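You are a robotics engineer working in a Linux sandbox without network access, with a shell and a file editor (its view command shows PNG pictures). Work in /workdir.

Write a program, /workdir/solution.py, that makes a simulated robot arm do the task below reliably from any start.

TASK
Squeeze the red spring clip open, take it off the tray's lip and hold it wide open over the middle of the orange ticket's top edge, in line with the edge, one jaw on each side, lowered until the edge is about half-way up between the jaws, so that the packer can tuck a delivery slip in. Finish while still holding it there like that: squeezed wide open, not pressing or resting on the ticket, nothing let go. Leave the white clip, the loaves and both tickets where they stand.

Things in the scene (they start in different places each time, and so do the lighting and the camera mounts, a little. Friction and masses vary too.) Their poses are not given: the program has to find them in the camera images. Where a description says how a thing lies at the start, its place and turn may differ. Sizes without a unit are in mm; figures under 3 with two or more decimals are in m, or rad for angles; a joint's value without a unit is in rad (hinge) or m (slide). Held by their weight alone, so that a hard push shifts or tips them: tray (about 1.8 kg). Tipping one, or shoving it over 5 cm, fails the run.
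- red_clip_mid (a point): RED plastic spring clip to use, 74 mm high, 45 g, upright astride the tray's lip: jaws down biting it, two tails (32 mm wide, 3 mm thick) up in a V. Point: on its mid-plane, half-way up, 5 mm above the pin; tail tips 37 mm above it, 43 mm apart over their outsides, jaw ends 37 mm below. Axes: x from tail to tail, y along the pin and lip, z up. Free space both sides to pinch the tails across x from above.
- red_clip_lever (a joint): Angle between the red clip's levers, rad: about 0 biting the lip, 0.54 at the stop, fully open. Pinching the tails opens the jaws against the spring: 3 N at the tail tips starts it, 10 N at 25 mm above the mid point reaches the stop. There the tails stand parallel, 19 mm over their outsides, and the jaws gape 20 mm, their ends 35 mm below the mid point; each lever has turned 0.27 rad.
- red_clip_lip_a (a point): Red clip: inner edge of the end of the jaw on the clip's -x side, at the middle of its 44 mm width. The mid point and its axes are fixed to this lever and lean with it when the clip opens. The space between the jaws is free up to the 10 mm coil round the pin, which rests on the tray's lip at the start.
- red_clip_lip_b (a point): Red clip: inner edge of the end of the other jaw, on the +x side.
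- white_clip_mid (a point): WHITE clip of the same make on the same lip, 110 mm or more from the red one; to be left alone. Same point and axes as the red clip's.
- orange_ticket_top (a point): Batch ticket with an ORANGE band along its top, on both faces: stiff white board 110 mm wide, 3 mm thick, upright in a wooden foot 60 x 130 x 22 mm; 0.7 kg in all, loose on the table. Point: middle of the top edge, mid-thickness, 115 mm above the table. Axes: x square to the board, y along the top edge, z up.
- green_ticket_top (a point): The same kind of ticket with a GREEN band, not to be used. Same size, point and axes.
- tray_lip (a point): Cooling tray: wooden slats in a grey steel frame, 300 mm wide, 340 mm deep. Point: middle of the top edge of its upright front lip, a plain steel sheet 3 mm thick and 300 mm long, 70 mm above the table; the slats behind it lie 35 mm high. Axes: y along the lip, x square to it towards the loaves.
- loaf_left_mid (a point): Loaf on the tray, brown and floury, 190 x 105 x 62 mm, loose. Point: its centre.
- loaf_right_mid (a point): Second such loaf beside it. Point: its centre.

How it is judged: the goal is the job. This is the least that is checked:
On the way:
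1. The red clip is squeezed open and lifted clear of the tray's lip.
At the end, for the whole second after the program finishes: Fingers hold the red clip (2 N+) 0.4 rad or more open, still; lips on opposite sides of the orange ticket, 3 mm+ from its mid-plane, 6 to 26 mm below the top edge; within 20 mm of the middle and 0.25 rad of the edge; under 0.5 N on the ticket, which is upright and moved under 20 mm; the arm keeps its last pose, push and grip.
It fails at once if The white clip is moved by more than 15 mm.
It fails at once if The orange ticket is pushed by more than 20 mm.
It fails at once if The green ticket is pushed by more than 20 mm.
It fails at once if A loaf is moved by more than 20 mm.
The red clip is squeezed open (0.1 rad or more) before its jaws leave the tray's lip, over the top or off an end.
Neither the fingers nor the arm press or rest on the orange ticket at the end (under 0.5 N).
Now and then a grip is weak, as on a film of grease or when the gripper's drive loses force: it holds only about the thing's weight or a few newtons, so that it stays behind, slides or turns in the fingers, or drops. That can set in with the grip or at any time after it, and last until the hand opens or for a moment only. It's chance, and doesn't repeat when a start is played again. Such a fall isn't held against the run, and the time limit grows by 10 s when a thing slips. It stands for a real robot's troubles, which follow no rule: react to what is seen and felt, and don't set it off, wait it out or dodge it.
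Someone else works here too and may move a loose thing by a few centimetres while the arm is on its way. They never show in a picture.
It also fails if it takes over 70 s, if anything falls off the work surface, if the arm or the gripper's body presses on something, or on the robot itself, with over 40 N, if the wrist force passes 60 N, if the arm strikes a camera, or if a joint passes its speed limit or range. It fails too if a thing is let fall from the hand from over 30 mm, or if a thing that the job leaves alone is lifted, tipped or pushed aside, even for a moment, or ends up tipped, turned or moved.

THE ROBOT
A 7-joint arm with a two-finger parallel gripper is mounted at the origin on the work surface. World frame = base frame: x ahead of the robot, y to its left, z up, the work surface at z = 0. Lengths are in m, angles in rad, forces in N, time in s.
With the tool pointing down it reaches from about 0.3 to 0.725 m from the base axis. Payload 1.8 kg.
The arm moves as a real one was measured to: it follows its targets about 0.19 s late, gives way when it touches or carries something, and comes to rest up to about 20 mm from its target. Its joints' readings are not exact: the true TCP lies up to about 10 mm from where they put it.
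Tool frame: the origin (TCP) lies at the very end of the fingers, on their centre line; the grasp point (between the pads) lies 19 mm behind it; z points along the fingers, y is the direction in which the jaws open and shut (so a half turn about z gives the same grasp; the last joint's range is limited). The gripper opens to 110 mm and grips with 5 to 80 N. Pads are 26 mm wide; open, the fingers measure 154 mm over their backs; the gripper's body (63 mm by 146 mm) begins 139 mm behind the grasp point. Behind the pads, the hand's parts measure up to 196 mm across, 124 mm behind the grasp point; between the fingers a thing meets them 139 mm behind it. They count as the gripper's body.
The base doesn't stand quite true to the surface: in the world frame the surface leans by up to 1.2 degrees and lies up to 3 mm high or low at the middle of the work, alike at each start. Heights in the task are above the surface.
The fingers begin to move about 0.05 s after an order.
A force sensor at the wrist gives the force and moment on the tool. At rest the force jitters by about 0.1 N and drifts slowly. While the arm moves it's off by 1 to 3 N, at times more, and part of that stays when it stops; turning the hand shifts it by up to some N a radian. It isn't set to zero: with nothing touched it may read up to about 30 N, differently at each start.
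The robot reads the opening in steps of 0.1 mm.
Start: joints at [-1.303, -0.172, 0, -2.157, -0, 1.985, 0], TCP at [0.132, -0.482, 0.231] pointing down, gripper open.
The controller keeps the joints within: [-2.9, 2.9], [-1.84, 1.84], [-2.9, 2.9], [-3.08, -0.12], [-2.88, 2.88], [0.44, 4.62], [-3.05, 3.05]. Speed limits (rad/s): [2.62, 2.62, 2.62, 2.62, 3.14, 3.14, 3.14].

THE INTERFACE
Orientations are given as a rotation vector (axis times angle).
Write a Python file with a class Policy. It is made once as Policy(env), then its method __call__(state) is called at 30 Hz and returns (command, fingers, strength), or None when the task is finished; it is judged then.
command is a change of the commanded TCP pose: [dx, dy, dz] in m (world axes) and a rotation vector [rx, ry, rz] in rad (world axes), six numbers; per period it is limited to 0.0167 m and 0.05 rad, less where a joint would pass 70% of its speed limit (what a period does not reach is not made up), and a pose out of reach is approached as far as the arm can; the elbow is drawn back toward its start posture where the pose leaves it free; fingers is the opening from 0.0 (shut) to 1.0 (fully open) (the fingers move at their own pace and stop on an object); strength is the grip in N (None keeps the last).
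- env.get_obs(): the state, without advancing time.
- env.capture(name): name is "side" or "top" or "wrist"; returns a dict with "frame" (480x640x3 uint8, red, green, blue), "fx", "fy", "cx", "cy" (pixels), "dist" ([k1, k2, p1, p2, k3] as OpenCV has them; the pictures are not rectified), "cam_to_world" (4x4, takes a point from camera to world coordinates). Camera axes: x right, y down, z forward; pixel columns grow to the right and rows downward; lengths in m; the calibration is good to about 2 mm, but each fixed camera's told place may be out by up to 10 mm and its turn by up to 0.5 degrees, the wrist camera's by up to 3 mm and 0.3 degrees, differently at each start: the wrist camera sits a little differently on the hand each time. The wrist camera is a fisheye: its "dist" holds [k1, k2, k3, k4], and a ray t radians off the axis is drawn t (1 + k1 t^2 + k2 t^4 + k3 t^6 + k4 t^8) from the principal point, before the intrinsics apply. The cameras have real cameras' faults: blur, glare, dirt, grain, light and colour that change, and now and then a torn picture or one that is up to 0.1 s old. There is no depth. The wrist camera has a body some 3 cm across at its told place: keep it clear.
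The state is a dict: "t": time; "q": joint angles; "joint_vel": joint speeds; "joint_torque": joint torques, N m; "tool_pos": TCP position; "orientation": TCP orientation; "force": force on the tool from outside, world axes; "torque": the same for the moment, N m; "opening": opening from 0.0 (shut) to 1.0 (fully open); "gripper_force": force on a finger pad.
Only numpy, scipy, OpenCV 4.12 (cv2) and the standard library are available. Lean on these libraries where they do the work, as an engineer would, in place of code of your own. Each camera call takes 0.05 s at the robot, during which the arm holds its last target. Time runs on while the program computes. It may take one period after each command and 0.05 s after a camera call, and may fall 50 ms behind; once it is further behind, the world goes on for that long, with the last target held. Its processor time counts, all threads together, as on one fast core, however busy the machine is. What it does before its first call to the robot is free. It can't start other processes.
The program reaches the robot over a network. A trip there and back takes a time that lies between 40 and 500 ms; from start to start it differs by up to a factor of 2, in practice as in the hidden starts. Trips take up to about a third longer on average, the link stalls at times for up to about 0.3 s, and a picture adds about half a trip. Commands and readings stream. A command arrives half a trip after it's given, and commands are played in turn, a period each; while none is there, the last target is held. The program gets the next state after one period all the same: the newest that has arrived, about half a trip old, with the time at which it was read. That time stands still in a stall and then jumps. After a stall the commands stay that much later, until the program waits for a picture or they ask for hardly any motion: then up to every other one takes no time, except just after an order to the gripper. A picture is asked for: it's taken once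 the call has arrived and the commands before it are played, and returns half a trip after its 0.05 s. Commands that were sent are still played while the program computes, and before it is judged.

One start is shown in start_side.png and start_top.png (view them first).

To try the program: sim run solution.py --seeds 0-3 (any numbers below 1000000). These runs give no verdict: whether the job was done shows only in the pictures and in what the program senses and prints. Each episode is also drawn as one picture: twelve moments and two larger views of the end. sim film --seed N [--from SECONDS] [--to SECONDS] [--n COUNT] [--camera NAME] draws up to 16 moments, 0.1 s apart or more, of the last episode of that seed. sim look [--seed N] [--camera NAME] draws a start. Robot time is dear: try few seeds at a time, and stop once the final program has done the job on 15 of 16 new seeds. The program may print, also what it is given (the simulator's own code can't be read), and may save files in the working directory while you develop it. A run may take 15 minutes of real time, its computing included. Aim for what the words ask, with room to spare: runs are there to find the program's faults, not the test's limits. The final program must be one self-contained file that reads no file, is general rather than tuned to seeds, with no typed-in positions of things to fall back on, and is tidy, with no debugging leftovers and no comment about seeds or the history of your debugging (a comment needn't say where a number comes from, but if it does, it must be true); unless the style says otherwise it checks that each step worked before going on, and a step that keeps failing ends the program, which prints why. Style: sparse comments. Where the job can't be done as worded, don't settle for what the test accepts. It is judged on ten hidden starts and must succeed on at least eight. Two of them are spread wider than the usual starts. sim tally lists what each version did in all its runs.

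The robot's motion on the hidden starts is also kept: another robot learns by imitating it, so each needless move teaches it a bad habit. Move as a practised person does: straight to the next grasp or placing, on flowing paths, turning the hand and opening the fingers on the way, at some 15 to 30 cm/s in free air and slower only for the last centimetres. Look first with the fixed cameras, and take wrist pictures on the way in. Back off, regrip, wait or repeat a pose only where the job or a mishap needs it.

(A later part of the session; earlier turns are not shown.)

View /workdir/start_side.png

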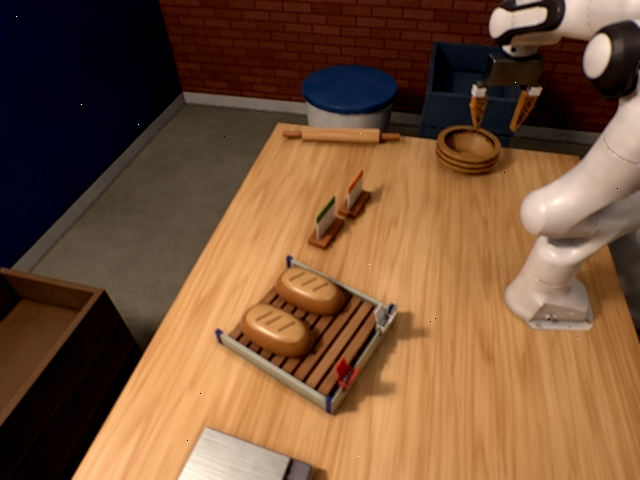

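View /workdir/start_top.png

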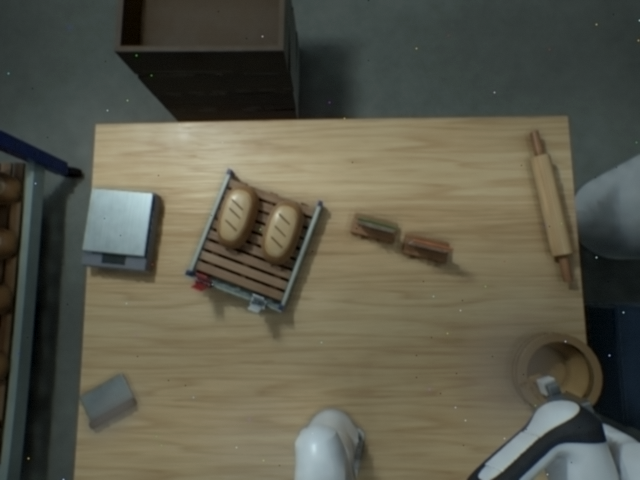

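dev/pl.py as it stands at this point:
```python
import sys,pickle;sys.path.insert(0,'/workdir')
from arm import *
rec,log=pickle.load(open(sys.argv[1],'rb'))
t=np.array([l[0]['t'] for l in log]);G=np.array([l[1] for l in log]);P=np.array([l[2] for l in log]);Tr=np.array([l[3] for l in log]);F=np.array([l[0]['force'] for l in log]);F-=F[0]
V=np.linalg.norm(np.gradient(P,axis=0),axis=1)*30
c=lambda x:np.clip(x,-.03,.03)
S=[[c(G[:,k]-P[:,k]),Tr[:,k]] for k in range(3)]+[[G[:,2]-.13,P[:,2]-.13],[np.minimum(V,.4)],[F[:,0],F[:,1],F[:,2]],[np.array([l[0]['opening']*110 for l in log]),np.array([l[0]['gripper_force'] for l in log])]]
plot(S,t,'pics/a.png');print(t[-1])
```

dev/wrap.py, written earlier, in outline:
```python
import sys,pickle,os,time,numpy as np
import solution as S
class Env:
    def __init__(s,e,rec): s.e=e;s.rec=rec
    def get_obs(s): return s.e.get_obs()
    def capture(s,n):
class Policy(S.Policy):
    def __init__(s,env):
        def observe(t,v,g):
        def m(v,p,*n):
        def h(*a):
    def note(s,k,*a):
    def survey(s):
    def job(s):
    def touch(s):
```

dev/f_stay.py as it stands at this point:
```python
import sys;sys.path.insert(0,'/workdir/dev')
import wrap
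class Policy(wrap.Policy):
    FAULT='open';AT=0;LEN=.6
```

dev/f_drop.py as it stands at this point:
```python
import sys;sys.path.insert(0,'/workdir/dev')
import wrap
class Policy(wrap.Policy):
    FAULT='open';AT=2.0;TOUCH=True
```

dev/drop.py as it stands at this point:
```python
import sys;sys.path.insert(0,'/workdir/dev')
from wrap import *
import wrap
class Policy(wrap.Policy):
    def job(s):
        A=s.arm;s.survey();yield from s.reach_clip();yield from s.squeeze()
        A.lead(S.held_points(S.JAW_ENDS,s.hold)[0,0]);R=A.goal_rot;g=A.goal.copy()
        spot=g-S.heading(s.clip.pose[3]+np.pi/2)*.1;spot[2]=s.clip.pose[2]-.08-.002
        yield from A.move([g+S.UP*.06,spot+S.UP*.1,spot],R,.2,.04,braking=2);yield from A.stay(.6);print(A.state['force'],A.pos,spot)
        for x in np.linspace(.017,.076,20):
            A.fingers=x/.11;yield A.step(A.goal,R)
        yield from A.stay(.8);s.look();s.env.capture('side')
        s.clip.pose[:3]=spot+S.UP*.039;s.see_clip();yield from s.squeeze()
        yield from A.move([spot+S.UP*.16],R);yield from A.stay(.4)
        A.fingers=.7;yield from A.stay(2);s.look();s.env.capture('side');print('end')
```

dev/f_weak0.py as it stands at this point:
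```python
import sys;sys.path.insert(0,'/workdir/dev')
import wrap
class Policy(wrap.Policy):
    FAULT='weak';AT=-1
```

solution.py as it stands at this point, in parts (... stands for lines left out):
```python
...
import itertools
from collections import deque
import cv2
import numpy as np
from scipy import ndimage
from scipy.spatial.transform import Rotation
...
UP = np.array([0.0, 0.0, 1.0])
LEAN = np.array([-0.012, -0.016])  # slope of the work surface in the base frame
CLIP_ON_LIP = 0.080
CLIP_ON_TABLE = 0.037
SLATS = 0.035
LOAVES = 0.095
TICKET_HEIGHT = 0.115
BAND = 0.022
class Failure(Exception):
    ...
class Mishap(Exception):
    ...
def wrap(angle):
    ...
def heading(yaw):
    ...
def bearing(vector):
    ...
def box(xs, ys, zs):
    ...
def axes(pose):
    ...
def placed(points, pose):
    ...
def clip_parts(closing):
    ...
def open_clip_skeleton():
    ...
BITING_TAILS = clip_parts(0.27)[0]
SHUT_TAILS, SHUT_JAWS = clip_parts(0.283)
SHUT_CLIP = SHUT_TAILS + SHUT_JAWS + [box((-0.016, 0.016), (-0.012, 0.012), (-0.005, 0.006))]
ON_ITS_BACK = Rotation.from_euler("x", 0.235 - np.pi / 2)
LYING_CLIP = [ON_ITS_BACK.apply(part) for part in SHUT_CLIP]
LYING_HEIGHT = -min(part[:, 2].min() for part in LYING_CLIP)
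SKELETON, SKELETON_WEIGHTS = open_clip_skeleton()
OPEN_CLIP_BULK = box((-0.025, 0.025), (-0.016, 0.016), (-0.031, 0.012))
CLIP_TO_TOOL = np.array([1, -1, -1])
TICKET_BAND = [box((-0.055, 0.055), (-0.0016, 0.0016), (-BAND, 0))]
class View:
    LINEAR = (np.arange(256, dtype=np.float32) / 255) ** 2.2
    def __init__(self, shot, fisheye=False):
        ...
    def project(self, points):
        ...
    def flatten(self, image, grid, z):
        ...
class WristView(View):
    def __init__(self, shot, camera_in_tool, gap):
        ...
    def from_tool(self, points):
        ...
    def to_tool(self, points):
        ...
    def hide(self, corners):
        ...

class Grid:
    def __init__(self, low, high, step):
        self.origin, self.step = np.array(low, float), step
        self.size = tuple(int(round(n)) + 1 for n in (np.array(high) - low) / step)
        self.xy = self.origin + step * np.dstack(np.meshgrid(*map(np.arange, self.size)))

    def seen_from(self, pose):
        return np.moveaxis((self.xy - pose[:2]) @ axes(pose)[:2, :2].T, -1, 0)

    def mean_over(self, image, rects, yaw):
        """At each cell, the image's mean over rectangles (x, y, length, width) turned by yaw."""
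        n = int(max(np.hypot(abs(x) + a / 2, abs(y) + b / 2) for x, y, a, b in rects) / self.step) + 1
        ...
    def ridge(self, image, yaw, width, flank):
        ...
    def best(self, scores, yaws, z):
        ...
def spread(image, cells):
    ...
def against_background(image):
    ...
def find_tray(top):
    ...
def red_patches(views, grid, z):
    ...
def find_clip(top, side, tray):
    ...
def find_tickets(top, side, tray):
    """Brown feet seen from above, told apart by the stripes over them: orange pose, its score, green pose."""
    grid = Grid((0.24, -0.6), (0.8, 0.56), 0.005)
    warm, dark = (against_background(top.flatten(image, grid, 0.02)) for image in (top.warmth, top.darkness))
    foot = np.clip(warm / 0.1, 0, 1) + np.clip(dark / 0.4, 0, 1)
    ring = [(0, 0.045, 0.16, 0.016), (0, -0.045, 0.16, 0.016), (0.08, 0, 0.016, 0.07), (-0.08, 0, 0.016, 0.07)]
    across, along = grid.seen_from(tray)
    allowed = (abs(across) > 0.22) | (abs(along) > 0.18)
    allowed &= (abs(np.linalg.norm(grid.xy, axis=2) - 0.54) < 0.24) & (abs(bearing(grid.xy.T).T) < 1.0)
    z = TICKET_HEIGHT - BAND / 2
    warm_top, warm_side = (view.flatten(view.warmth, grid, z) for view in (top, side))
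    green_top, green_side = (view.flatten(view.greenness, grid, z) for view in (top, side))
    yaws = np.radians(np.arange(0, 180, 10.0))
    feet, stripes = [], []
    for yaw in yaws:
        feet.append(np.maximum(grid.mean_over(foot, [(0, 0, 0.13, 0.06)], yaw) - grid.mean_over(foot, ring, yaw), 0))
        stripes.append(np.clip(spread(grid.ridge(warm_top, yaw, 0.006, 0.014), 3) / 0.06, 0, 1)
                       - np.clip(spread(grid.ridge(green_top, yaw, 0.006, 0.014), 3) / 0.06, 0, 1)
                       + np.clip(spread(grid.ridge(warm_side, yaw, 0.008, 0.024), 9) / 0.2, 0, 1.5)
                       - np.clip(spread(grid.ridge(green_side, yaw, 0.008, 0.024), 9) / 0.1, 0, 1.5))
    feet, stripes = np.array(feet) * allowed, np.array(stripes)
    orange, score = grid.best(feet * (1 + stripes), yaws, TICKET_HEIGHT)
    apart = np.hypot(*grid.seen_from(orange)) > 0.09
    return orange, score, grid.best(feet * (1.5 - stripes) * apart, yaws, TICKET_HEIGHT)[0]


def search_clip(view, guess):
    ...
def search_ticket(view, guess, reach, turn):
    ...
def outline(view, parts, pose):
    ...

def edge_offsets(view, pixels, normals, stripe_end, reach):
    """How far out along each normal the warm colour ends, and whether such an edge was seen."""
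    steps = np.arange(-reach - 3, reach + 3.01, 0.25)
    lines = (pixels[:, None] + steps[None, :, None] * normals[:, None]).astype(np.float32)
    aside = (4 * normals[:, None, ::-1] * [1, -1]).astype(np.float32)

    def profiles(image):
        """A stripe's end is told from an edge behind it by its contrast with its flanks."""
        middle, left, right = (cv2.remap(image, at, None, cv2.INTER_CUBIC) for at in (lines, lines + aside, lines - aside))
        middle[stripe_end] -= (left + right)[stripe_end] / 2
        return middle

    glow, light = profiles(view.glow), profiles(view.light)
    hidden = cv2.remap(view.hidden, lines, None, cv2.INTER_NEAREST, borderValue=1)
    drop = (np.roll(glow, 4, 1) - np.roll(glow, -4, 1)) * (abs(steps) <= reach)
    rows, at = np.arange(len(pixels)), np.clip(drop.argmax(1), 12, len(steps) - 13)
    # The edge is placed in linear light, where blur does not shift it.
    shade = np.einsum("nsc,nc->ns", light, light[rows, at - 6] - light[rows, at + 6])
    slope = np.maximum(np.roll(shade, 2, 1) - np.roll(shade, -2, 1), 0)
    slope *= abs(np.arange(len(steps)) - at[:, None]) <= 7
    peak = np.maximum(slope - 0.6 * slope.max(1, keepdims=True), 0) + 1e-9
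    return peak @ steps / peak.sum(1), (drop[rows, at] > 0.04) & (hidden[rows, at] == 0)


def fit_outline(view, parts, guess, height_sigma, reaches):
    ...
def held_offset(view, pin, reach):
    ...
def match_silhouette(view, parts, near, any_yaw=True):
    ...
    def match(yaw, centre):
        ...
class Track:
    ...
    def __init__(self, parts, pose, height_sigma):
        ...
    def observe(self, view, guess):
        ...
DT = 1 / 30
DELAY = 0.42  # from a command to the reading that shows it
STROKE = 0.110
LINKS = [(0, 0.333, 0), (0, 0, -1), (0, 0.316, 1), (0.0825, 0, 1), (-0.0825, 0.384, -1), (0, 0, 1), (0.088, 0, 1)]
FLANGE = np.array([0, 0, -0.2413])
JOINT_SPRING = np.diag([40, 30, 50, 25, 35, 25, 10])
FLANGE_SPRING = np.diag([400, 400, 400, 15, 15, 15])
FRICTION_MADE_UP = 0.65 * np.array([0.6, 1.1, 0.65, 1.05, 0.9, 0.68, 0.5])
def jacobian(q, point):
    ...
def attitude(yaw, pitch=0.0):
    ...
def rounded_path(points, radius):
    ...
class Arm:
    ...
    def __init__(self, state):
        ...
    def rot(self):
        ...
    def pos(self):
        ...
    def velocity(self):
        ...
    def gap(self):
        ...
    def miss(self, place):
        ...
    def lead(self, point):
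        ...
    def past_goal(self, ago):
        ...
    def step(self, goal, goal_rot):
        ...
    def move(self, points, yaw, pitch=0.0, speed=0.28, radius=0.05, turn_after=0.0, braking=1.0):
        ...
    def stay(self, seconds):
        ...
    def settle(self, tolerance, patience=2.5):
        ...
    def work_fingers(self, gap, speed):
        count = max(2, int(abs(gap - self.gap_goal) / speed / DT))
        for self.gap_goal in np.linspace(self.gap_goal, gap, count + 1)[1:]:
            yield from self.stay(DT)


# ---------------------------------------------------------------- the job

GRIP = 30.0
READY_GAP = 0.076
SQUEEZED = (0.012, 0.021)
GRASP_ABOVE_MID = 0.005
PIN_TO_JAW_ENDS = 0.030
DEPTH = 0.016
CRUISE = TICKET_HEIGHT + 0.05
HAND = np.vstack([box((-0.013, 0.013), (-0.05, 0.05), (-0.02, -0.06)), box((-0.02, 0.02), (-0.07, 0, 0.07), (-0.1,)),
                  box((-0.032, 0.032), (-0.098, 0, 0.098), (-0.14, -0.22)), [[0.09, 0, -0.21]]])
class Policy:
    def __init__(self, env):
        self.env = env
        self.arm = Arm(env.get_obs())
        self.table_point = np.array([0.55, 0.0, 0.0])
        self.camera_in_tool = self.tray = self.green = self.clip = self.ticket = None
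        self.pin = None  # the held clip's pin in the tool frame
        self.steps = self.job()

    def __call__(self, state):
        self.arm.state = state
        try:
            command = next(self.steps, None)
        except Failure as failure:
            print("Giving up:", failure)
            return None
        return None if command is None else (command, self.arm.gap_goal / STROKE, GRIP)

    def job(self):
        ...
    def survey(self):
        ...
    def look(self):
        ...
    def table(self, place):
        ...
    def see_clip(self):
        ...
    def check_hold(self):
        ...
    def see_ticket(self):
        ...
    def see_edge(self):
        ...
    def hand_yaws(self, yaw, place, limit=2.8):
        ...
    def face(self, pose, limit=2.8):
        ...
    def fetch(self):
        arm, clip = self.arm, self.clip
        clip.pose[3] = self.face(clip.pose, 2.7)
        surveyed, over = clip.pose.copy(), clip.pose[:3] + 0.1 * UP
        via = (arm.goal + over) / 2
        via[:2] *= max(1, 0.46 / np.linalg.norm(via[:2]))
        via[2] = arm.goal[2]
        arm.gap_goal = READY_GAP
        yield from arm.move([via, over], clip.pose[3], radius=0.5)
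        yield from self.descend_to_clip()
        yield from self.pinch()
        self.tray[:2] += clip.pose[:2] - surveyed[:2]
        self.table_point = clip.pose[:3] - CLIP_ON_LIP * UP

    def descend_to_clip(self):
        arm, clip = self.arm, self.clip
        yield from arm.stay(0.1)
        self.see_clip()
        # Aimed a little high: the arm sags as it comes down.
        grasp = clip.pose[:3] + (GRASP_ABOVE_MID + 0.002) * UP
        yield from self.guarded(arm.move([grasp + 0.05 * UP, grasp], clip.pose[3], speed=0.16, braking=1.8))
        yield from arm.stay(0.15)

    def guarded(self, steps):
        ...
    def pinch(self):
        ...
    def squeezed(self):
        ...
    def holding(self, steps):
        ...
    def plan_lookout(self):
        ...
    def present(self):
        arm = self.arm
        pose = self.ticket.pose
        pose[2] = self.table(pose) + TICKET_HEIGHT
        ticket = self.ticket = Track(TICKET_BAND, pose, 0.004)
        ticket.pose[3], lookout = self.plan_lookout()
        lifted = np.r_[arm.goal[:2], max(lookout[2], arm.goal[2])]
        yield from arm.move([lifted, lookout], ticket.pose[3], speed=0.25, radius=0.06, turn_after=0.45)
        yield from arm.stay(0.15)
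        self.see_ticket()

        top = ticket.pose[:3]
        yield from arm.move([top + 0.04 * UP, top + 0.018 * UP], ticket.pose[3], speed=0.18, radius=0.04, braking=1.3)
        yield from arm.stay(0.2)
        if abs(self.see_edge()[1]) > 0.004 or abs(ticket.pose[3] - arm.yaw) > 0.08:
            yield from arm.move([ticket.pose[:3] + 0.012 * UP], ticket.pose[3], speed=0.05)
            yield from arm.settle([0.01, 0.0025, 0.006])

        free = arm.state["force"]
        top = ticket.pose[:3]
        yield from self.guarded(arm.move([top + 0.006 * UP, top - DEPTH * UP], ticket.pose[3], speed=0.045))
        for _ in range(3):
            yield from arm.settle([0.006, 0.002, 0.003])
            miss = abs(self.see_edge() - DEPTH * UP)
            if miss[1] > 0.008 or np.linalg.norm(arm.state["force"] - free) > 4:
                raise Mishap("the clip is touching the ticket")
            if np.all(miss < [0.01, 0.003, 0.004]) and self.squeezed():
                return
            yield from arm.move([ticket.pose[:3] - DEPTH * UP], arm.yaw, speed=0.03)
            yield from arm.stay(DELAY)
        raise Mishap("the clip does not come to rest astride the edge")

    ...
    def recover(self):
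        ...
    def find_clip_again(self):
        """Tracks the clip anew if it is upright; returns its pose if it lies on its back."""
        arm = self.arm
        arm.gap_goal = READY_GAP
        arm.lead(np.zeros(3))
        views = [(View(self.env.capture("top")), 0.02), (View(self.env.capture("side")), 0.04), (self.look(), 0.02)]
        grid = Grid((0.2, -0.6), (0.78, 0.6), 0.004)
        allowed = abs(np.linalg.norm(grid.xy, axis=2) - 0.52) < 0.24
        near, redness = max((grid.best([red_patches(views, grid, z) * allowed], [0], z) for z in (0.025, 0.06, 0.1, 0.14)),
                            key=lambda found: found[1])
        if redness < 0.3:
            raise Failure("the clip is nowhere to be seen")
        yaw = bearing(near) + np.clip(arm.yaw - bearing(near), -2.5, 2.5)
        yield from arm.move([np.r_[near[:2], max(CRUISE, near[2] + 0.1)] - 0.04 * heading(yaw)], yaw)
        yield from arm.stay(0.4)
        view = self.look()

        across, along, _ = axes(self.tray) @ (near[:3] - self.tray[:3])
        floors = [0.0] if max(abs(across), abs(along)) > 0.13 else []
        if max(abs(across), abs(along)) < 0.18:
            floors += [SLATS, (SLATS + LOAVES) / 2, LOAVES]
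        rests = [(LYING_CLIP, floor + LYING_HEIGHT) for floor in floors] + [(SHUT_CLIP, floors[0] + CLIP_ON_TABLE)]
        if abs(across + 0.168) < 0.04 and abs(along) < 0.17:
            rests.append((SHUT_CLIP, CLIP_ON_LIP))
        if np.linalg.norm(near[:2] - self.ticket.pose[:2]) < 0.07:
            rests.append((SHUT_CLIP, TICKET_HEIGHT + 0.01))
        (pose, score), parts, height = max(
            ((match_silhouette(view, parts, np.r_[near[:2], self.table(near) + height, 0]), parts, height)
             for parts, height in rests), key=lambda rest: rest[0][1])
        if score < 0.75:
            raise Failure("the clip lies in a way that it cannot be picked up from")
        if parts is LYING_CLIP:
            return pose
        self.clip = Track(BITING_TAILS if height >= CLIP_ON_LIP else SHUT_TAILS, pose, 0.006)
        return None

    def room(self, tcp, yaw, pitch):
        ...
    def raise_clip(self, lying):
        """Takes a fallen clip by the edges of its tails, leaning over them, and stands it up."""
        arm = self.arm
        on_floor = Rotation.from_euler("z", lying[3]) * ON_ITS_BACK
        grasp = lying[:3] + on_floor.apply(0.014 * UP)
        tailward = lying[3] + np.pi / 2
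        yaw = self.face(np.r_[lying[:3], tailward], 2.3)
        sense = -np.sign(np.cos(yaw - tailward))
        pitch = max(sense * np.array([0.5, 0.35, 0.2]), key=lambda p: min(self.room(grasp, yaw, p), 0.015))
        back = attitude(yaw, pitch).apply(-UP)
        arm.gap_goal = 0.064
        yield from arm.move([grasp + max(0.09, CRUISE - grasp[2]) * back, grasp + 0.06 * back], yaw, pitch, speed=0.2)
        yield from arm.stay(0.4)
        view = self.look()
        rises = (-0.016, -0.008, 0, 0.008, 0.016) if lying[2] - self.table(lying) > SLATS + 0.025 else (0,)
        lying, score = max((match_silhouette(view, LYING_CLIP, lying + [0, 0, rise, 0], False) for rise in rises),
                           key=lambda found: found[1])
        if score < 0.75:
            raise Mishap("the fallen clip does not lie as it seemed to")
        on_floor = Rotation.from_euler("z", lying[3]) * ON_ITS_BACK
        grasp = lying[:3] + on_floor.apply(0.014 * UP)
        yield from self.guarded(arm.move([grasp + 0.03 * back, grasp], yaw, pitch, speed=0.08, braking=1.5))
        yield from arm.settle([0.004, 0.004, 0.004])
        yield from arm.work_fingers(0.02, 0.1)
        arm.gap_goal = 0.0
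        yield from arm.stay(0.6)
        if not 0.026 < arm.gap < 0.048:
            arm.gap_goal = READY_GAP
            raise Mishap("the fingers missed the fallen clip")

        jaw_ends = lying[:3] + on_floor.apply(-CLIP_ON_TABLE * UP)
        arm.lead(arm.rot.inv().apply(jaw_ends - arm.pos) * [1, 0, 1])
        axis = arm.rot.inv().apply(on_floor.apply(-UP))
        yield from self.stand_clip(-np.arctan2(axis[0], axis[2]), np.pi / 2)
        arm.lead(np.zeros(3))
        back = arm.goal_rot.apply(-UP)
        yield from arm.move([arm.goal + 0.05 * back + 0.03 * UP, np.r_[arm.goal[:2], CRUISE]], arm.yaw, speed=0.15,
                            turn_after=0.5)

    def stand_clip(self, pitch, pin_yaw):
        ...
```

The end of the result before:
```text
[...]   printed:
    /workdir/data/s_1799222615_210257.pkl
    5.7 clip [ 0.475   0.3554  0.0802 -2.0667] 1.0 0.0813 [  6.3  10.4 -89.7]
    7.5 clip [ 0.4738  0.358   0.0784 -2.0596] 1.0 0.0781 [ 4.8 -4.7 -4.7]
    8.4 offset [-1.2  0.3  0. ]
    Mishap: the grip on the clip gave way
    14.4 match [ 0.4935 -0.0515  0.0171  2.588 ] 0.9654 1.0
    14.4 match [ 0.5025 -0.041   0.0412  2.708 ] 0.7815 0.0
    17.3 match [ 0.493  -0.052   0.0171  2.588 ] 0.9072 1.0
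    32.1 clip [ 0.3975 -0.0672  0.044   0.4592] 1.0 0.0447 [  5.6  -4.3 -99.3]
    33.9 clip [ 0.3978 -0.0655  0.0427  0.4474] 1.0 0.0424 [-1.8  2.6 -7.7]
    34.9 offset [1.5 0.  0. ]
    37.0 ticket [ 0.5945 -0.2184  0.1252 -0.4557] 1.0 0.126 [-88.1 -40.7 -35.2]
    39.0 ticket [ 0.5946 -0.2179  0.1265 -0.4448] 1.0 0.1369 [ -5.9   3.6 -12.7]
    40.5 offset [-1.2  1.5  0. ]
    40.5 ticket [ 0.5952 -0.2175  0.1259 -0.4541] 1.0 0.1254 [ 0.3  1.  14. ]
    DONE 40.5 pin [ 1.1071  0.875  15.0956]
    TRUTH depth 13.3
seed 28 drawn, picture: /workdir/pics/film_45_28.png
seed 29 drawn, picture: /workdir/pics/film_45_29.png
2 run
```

```bash
cd /workdir; python3 dev/pl.py data/s_1799222615_595663.pkl; sim film --seed 28 --from 15 --to 30 --n 16
```

View /workdir/pics/a.png

View /workdir/pics/film_45_29.png

```text
32.1
picture: /workdir/pics/part_0_28.png
```

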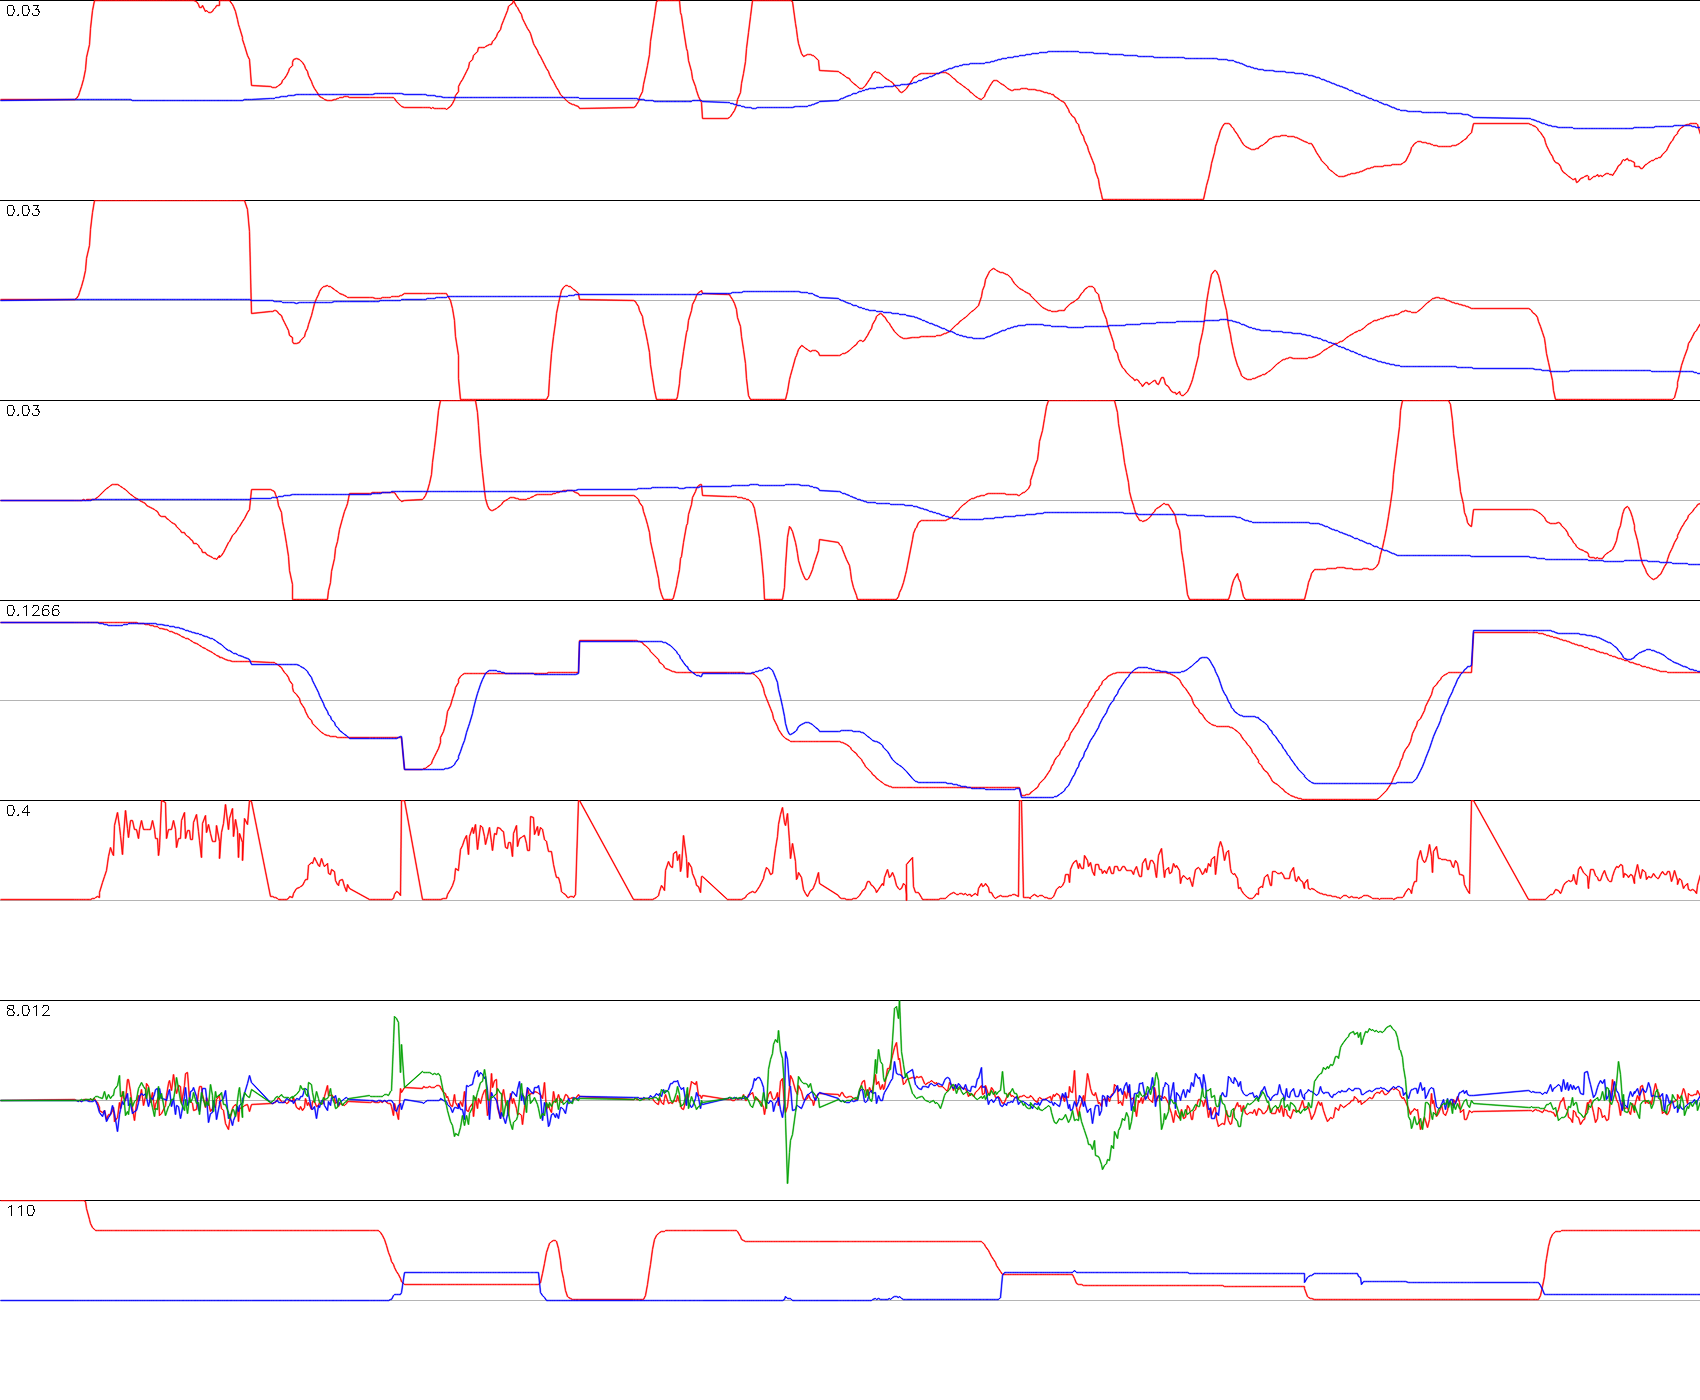

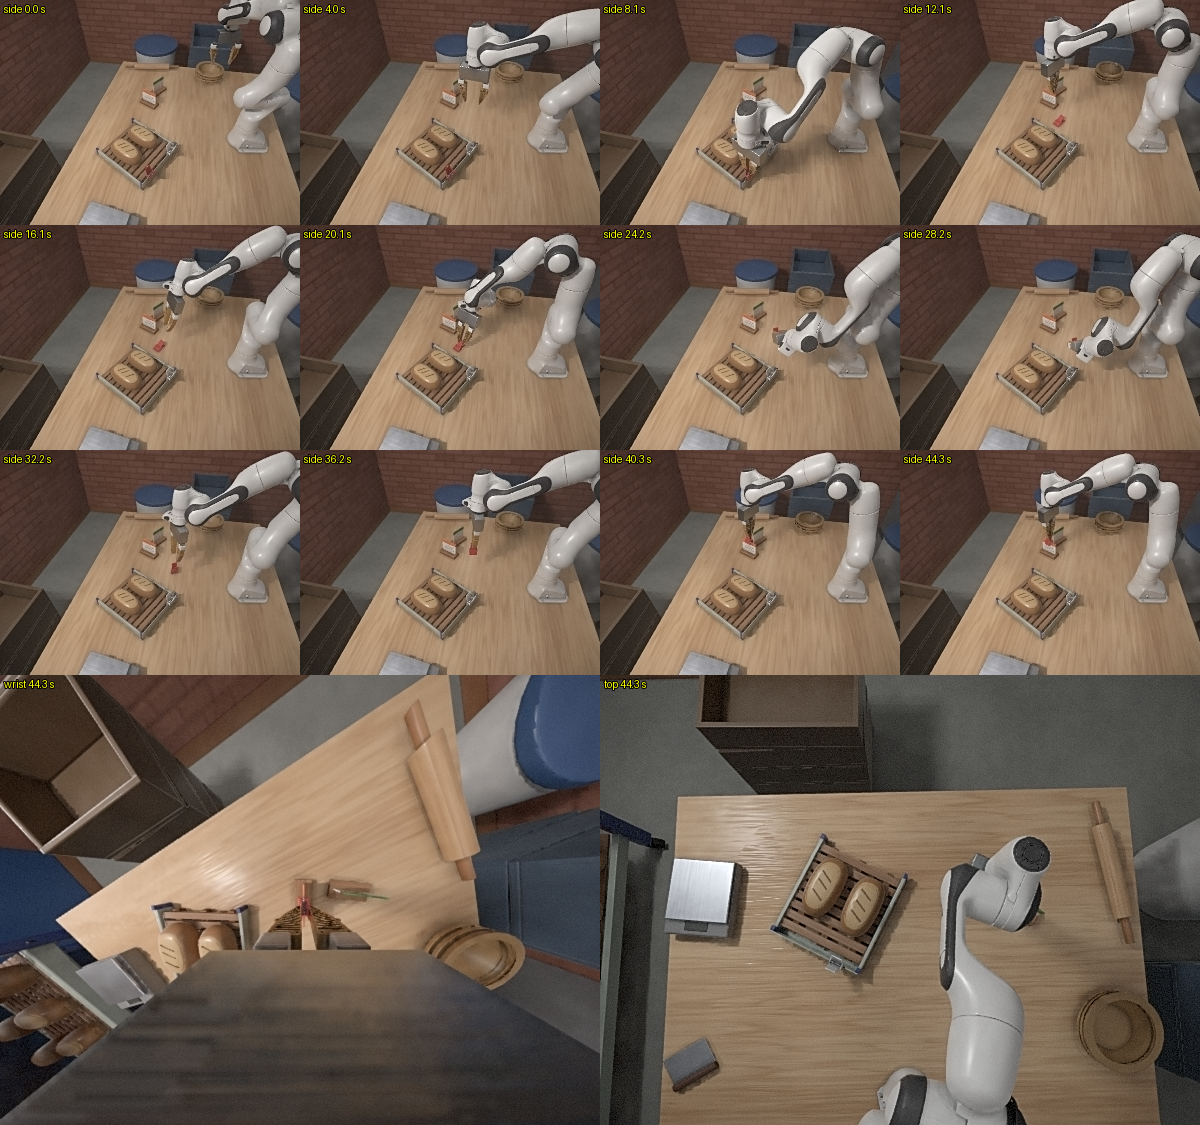

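```bash
cd /workdir; python3 - <<'E'
s=open('solution.py').read()
s=s.replace("GRIP = 30.0\n","GRIP = 30.0\nLIGHT_GRIP = 10.0\n").replace("self.arm.gap_goal / STROKE, GRIP)","self.arm.gap_goal / STROKE, self.grip)")
s=s.replace("        self.steps = self.job()","        self.grip = GRIP\n        self.steps = self.job()")
s=s.replace("        arm, clip = self.arm, self.clip\n        for _ in range(4):","        arm, clip = self.arm, self.clip\n        self.grip = GRIP\n        for _ in range(4):")
s=s.replace("        arm.gap_goal = 0.064\n","        arm.gap_goal, self.grip = 0.064, LIGHT_GRIP\n")
s=s.replace("grasp + 0.06 * back], yaw, pitch, speed=0.2)","grasp + 0.06 * back], yaw, pitch,\n                            speed=0.12)")
s=s.replace("        allowed = abs(np.linalg.norm(grid.xy, axis=2) - 0.52) < 0.24\n","").replace("red_patches(views, grid, z) * allowed","red_patches(views, grid, z) * grid.in_reach")
s=s.replace('''    allowed = (abs(across) > 0.22) | (abs(along) > 0.18)
    allowed &= (abs(np.linalg.norm(grid.xy, axis=2) - 0.54) < 0.24) & (abs(bearing(grid.xy.T).T) < 1.0)
''','''    allowed = grid.in_reach & ((abs(across) > 0.22) | (abs(along) > 0.18))
''')
s=s.replace('''    def seen_from(self, pose):''','''    @property
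    def in_reach(self):
        return (abs(np.linalg.norm(self.xy, axis=2) - 0.535) < 0.245) & (abs(bearing(self.xy.T).T) < 1.0)

    def seen_from(self, pose):''')
s=s.replace('''        middle[stripe_end] -= (left + right)[stripe_end] / 2''','''        middle[flanked] -= (left + right)[flanked] / 2''')
s=s.replace('''
    def profiles(image):''','''    hidden, *beside = (cv2.remap(view.hidden, lines + k * aside, None, cv2.INTER_NEAREST, borderValue=1) for k in (0, 2, -2))
    flanked = stripe_end & ~np.any(beside, axis=(0, 2))

    def profiles(image):''').replace("    hidden = cv2.remap(view.hidden, lines, None, cv2.INTER_NEAREST, borderValue=1)\n","")
s=s.replace('''            miss = abs(self.see_edge() - DEPTH * UP)
''','''            along, across, below = self.see_edge()
            miss = abs(np.array([along, across, below - DEPTH]))
''').replace('''            if np.all(miss < [0.01, 0.003, 0.004]) and self.squeezed():
''','''            if np.all(miss < [0.01, 0.003, 0.004]) and self.squeezed():
                print(f"Holding the clip open: jaw ends {below * 1e3:.0f} mm below the edge, "
                      f"{miss[1] * 1e3:.1f} mm off its plane, {miss[0] * 1e3:.0f} mm from its middle")
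''')
open('solution.py','w').write(s)
s=open('dev/wrap.py').read()
s=s.replace("    def job(s):","""    def see_ticket(s):
        super().see_ticket()
        if s.FAULT=='late': s.FAULT=None;s.ticket.pose[:2]+=.03*S.heading(np.random.default_rng().uniform(0,6.3))[:2]
    def job(s):""")
open('dev/wrap.py','w').write(s)
E
python3 dev/t_off.py | sed 's/\[[^]]*\]//g'
mk(){ printf "import sys;sys.path.insert(0,'/workdir/dev')\nimport wrap\nclass Policy(wrap.Policy):\n    $2\n" > dev/f_$1.py; }
mk stay "FAULT='open';AT=0;LEN=1.1"; mk late "FAULT='late'";mk drop "FAULT='open';AT=1.7"
F='grep -v drawn\|printed\|^..run'
(sim run dev/f_stay.py --seeds 30; sim run dev/f_late.py --seeds 31; sim run dev/f_weak0.py --seeds 32;  sim run dev/f_drop.py --seeds 33-35) | $F | cut -c1-150
```

```text
202487 c1 76.8 c1 80.1 c1 80.3  st 0.27/0.05 prior 121.0 t1 125.8(127.0) s0  t1 123.1(119.1) s1  t1 121.2(120.7) s0
651371 c1 71.2 c1 75.9 c1 76.7  st 0.23/0.03 prior 117.9 t1 121.6(122.4) s0  t1 121.6(122.4) s2  t1 121.1(120.9) s0
111013 c1 76.1 c1 80.9  st 0.30/0.10 prior 119.6 t1 121.8(122.3) s0  t1 122.5(123.0) s1  t1 123.2(124.4) s0 TRUE 121.9
371992 c1 74.1 c1 74.8  st 0.26/0.04 prior 113.8 t1 120.0(121.2) s0  t1 119.1(118.7) s1  t1 119.2(119.3) s0 TRUE 115.5
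774541 c1 71.2 c1 74.1  st 0.18/0.06 prior 118.2 t1 123.9(124.9) s0  t1 121.4(120.2) s1  t1 120.7(120.0) s0 TRUE 119.0
973745 c1 79.7 c1 80.0  st 0.29/0.08 prior 120.6 t1 124.4(125.3) s0  t1 124.5(124.6) s1  t1 123.2(120.8) s0 TRUE 122.1
368336 c1 69.7 c1 78.8  st 0.18/0.03 prior 120.2 t1 127.3(128.3) s0  t1 129.0(131.0) s2  t1 126.6(122.1) s1
691861 c1 75.1 c1 77.2  st 0.17/0.03 prior 119.8 t1 121.2(121.6) s0  t1 121.0(120.3) s2  t1 120.9(120.9) s0
727832 c1 76.5 c1 79.2  st 0.19/0.03 prior 119.4 t1 122.9(123.7) s0  t1 121.7(120.9) s0  t1 121.7(121.6) s0
920029 c1 73.8 c1 75.8  st 0.26/0.03 prior 115.8 t1 118.5(119.8) s1  t1 122.2(124.2) s0  t1 123.1(123.5) s0
672867 c1 69.5 c1 73.1  st 0.32/0.07 prior 115.8 t1 119.5(120.4) s0  t1 117.4(116.1) s1  t1 117.8(118.1) s0
618743 c1 75.1 c1 74.8  st 0.23/0.06 prior 118.1 t1 122.4(123.4) s0  t1 121.6(120.9) s1  t1 123.2(126.5) s1
145341 c1 79.2 c1 82.2  st 0.18/0.07 prior 125.8 t1 132.5(133.5) s0  t1 134.6(138.9) s1  t1 131.6(127.9) s1
236979 c1 80.2 c1 84.4  st 0.21/0.04 prior 120.7 t1 122.0(122.4) s0  t1 122.3(122.5) s1  t1 122.9(123.8) s0
897849 c1 80.4 c1 81.3  st 0.24/0.05 prior 121.2 t1 123.0(123.6) s0  t1 123.0(123.0) s1  t1 123.0(123.0) s0
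497955 c1 79.0 c1 79.4  st 0.24/0.05 prior 123.7 t1 126.3(127.0) s0  t1 125.1(123.9) s1  t1 125.0(124.8) s0
753960 c1 82.8 c1 81.5  st 0.27/0.04 prior 120.7 t1 123.4(124.3) s0  t1 123.4(123.4) s1  t1 123.4(123.4) s0
1_1980 c1 79.3 c1 78.7  st 0.24/0.03 prior 120.6 t1 123.9(124.8) s0  t1 124.2(124.4) s1  t1 123.9(123.6) s0
seed 30: ran (24.82 s, 0.9 s of it while the program computed)
  peaks (forces smoothed over 0.04 s; joint_speed as a share of its limit): {'wrist_N': 7.2, 'joint_speed': 0.47}
    /workdir/data/s_1799222715_459859.pkl
    5.0 clip [ 0.443   0.1427  0.0826 -1.9277] 1.0 0.0836 [ -0.2   1.9 -93.3]
    6.8 clip [ 0.4428  0.1461  0.0806 -1.9212] 1.0 0.0803 [ 5.2 -1.6 -7.9]
    Mishap: the grip on the clip gave way
    11.9 match [0.4485 0.1545 0.0136 4.2788] 0.7172 1.0
    11.9 match [0.4365 0.1545 0.0486 1.1972] 0.6949 1.0
    11.9 match [0.435  0.1515 0.0786 1.1072] 0.6859 1.0
    11.9 match [0.432  0.1485 0.1086 1.1672] 0.6379 1.0
    11.9 match [0.444  0.1515 0.0378 1.219 ] 0.7712 0.0
    11.9 match [0.4455 0.147  0.0808 1.249 ] 0.8699 0.0
    13.3 clip [ 0.4445  0.1457  0.0833 -1.8953] 1.0 0.0839 [ -2.4  -0.2 -93.5]
    15.1 clip [ 0.4432  0.1483  0.0813 -1.9218] 1.0 0.0809 [ 4.5 -2.7 -8.7]
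    19.1 ticket [ 0.4116 -0.2049  0.1243 -0.4232] 1.0 0.1251 [-79.4 -69.8 -42. ]
    21.0 ticket [ 0.4123 -0.2057  0.1226 -0.4177] 1.0 0.1211 [ -2.3   4.2 -18.2]
    23.4 ticket [ 0.4121 -0.2046  0.1224 -0.4318] 1.0 0.1222 [ 0.2 -0.  15.5]
    Holding the clip open: jaw ends 15 mm below the edge, 0.0 mm off its plane, 0 mm from its middle
    DONE 23.4 pin [-3.6581  1.     15.5477]
seed 31: ran (23.09 s, 0.72 s of it while the program computed)
  peaks (forces smoothed over 0.04 s; joint_speed as a share of its limit): {'wrist_N': 7.91, 'joint_speed': 0.33}
    /workdir/data/s_1799222738_150037.pkl
    4.9 clip [ 0.4387  0.214   0.0766 -1.4728] 1.0 0.0763 [-10.3 -12.9 -97.7]
    6.7 clip [ 0.4381  0.2166  0.0763 -1.469 ] 1.0 0.0762 [ 2.2  0.6 -5.8]
    10.9 ticket [ 0.6349 -0.307   0.1222 -0.7416] 1.0 0.1243 [-90.8 -56.  -34.6]
    12.7 ticket [ 0.6079 -0.2821  0.1222 -0.6541] 1.0 0.1243 [  4.8   9.3 -14.9]
    15.3 ticket [ 0.6093 -0.278   0.1222 -0.7585] 1.0 0.1243 [ 0.3  2.5 16.3]
    15.5 ticket [ 0.6086 -0.2772  0.1222 -0.7628] 1.0 0.1243 [ 1.2  2.5 16.4]
    Mishap: the ticket's edge is not under the clip
    18.2 ticket [ 0.6356 -0.3062  0.1232 -0.7409] 1.0 0.1243 [-138.7   20.   -39. ]
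    20.2 ticket [ 0.6363 -0.3047  0.1242 -0.7234] 1.0 0.1425 [ -2.4   3.8 -14.2]
    21.7 ticket [ 0.6371 -0.3036  0.1236 -0.7465] 1.0 0.1232 [ 1.6  1.5 14.7]
    Holding the clip open: jaw ends 15 mm below the edge, 1.5 mm off its plane, 2 mm from its middle
    DONE 21.7 pin [-2.225   3.625  14.8919]
seed 32: ran (20.56 s, 0.66 s of it while the program computed)
  peaks (forces smoothed over 0.04 s; joint_speed as a share of its limit): {'wrist_N': 4.04, 'joint_speed': 0.5}
    /workdir/data/s_1799222759_678431.pkl
    5.6 clip [ 0.6006  0.3637  0.0818 -1.6369] 1.0 0.0831 [-15.2  -5.4 -84.3]
    7.5 clip [ 0.5991  0.365   0.0802 -1.6419] 1.0 0.08 [ 5.3 -2.8 -6.1]
    Mishap: the squeeze did not open the clip
    10.1 clip [ 0.5991  0.3685  0.0806 -1.6453] 1.0 0.081 [ 4.2 -1.5 -6. ]
    14.1 ticket [ 0.6622 -0.0911  0.1229  0.1877] 1.0 0.1232 [-77.8 -85.3 -45.3]
    16.0 ticket [ 0.6632 -0.0901  0.1229  0.1836] 1.0 0.1232 [ -6.3  -5.7 -15.7]
    19.2 ticket [ 0.663  -0.0897  0.1228  0.1868] 1.0 0.1227 [ 2.1 -0.5 16.2]
    Holding the clip open: jaw ends 16 mm below the edge, 0.5 mm off its plane, 2 mm from its middle
    DONE 19.2 pin [-3.7129 -0.125  13.808 ]
seed 33: stopped at 80.00 s: out of time (80.0 s, 0.97 s of it while the program computed)
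  peaks (forces smoothed over 0.04 s; joint_speed as a share of its limit): {'wrist_N': 16.06, 'joint_speed': 0.71}
    /workdir/data/s_1799222775_52554.pkl
    5.4 clip [ 0.4641  0.2865  0.0739 -1.4804] 1.0 0.0731 [ -5.4   2.3 -98.6]
    7.3 clip [ 0.4621  0.289   0.0759 -1.4789] 1.0 0.0762 [ 4.  -1.5 -2.4]
    Mishap: the grip on the clip gave way
    13.2 match [0.495  0.0355 0.0128 1.8326] 0.9636 1.0
    13.2 match [0.495  0.034  0.0369 1.9526] 0.7816 0.0
    17.7 match [0.5005 0.044  0.0128 1.8926] 0.9591 1.0
    35.9 clip [ 0.3925 -0.0887  0.0395  0.4095] 1.0 0.0395 [-14.4 -36.2 -90.1]
    37.8 clip [ 0.3925 -0.0887  0.0395  0.4095] 0.0 0.0395 [ 1.8 -0.  -2.1]
    38.0 clip [ 0.3925 -0.0887  0.0395  0.4095] 0.0 0.0395 [ 1.5  0.1 -2. ]
    Mishap: the clip is not standing where it was expected
    42.0 match [ 0.392  -0.1005  0.0158  3.5752] 0.9501 1.0
    42.0 match [ 0.3905 -0.093   0.04    0.4936] 0.7815 0.0
    45.0 match [ 0.3885 -0.1055  0.0158  3.5752] 0.896 1.0
    61.8 clip [ 0.37   -0.03    0.0391  0.4336] 0.0 0.0391 [ -1.8  -1.9 -93.8]
    62.2 clip [ 0.37   -0.03    0.0391  0.4336] 0.0 0.0391 [ -1.6  -1.8 -94.1]
    Mishap: the clip is not standing where it was expected
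    65.4 match [ 0.365  -0.004   0.0144  0.3736] 0.9641 1.0
    65.4 match [ 0.368  -0.007   0.0385  0.3818] 0.7931 0.0
    68.4 match [0.363  0.003  0.0144 0.3736] 0.9159 1.0
seed 34: stopped at 80.00 s: out of time (80.0 s, 0.85 s of it while the program computed)
  peaks (forces smoothed over 0.04 s; joint_speed as a share of its limit): {'wrist_N': 6.85, 'joint_speed': 0.54}
    /workdir/data/s_1799222775_29838.pkl
    5.2 clip [ 0.423   0.2675  0.0817 -1.4792] 1.0 0.0827 [ -4.4  10.6 -93.4]
    6.8 clip [ 0.4224  0.2699  0.0816 -1.4842] 1.0 0.0815 [ 3.7  0.1 -5.3]
    Mishap: the grip on the clip gave way
    12.4 match [ 0.396  -0.091   0.0209  2.2662] 0.9486 1.0
    12.4 match [ 0.396  -0.0925  0.0451  2.3262] 0.8012 0.0
    12.4 match [ 0.384  -0.1075  0.1331  2.2662] 0.801 0.0
    15.0 match [ 0.3925 -0.0915  0.0209  2.2062] 0.8811 1.0
    30.6 clip [ 0.5723 -0.1906  0.0434 -0.3468] 1.0 0.0434 [ -9.3 -41.9 -99.4]
    32.3 clip [ 0.5723 -0.1906  0.0434 -0.3468] 0.0 0.0434 [-0.6  2.1 -5.7]
    32.5 clip [ 0.5723 -0.1906  0.0434 -0.3468] 0.0 0.0434 [-0.5  2.3 -5.8]
    Mishap: the clip is not standing where it was expected
    36.1 match [ 0.5565 -0.2095  0.0207  2.7298] 0.9624 1.0
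    36.1 match [ 0.561  -0.205   0.0448  2.8498] 0.7887 0.0
    39.2 match [ 0.553  -0.2115  0.0207  2.7598] 0.9531 1.0
    54.2 clip [ 0.612  -0.1626  0.1212 -0.3221] 1.0 0.1212 [-23.2  28.5 -22.8]
    55.8 clip [ 0.6244 -0.1542  0.1084 -0.3489] 1.0 0.1076 [ -8.5   9.5 -17.4]
    56.9 clip [ 0.6278 -0.1502  0.1065 -0.3398] 1.0 0.099 [-3.   2.3 -7. ]
    Mishap: the squeeze did not open the clip
    59.1 clip [ 0.6278 -0.1502  0.1065 -0.3398] 0.0 0.099 [-2.2  4.  -7.5]
    59.3 clip [ 0.6278 -0.1502  0.1065 -0.3398] 0.0 0.099 [-2.3  3.7 -7.5]
    Mishap: the clip is not standing where it was expected
    62.5 match [ 0.595  -0.145   0.019   5.9014] 0.9673 1.0
    62.5 match [ 0.5935 -0.1495  0.0431  2.678 ] 0.7973 0.0
    65.5 match [ 0.599  -0.1455  0.019   5.9014] 0.9557 1.0
seed 35: ran (14.82 s, 0.64 s of it while the program computed)
  peaks (forces smoothed over 0.04 s; joint_speed as a share of its limit): {'wrist_N': 8.57, 'joint_speed': 0.33}
    /workdir/data/s_1799222774_835927.pkl
    5.1 clip [ 0.4579  0.1476  0.0776 -1.3371] 1.0 0.0773 [-13.3   1.8 -97.8]
    6.9 clip [ 0.4567  0.1509  0.0772 -1.3135] 1.0 0.0771 [ 5.2  0.3 -6.3]
    Mishap: the grip on the clip gave way
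    13.3 match [ 0.658  -0.246   0.0139  1.0772] 0.6604 1.0
    13.3 match [ 0.661  -0.2445  0.0381  0.9872] 0.6068 0.0
    Giving up: the clip lies in a way that it cannot be picked up from
```

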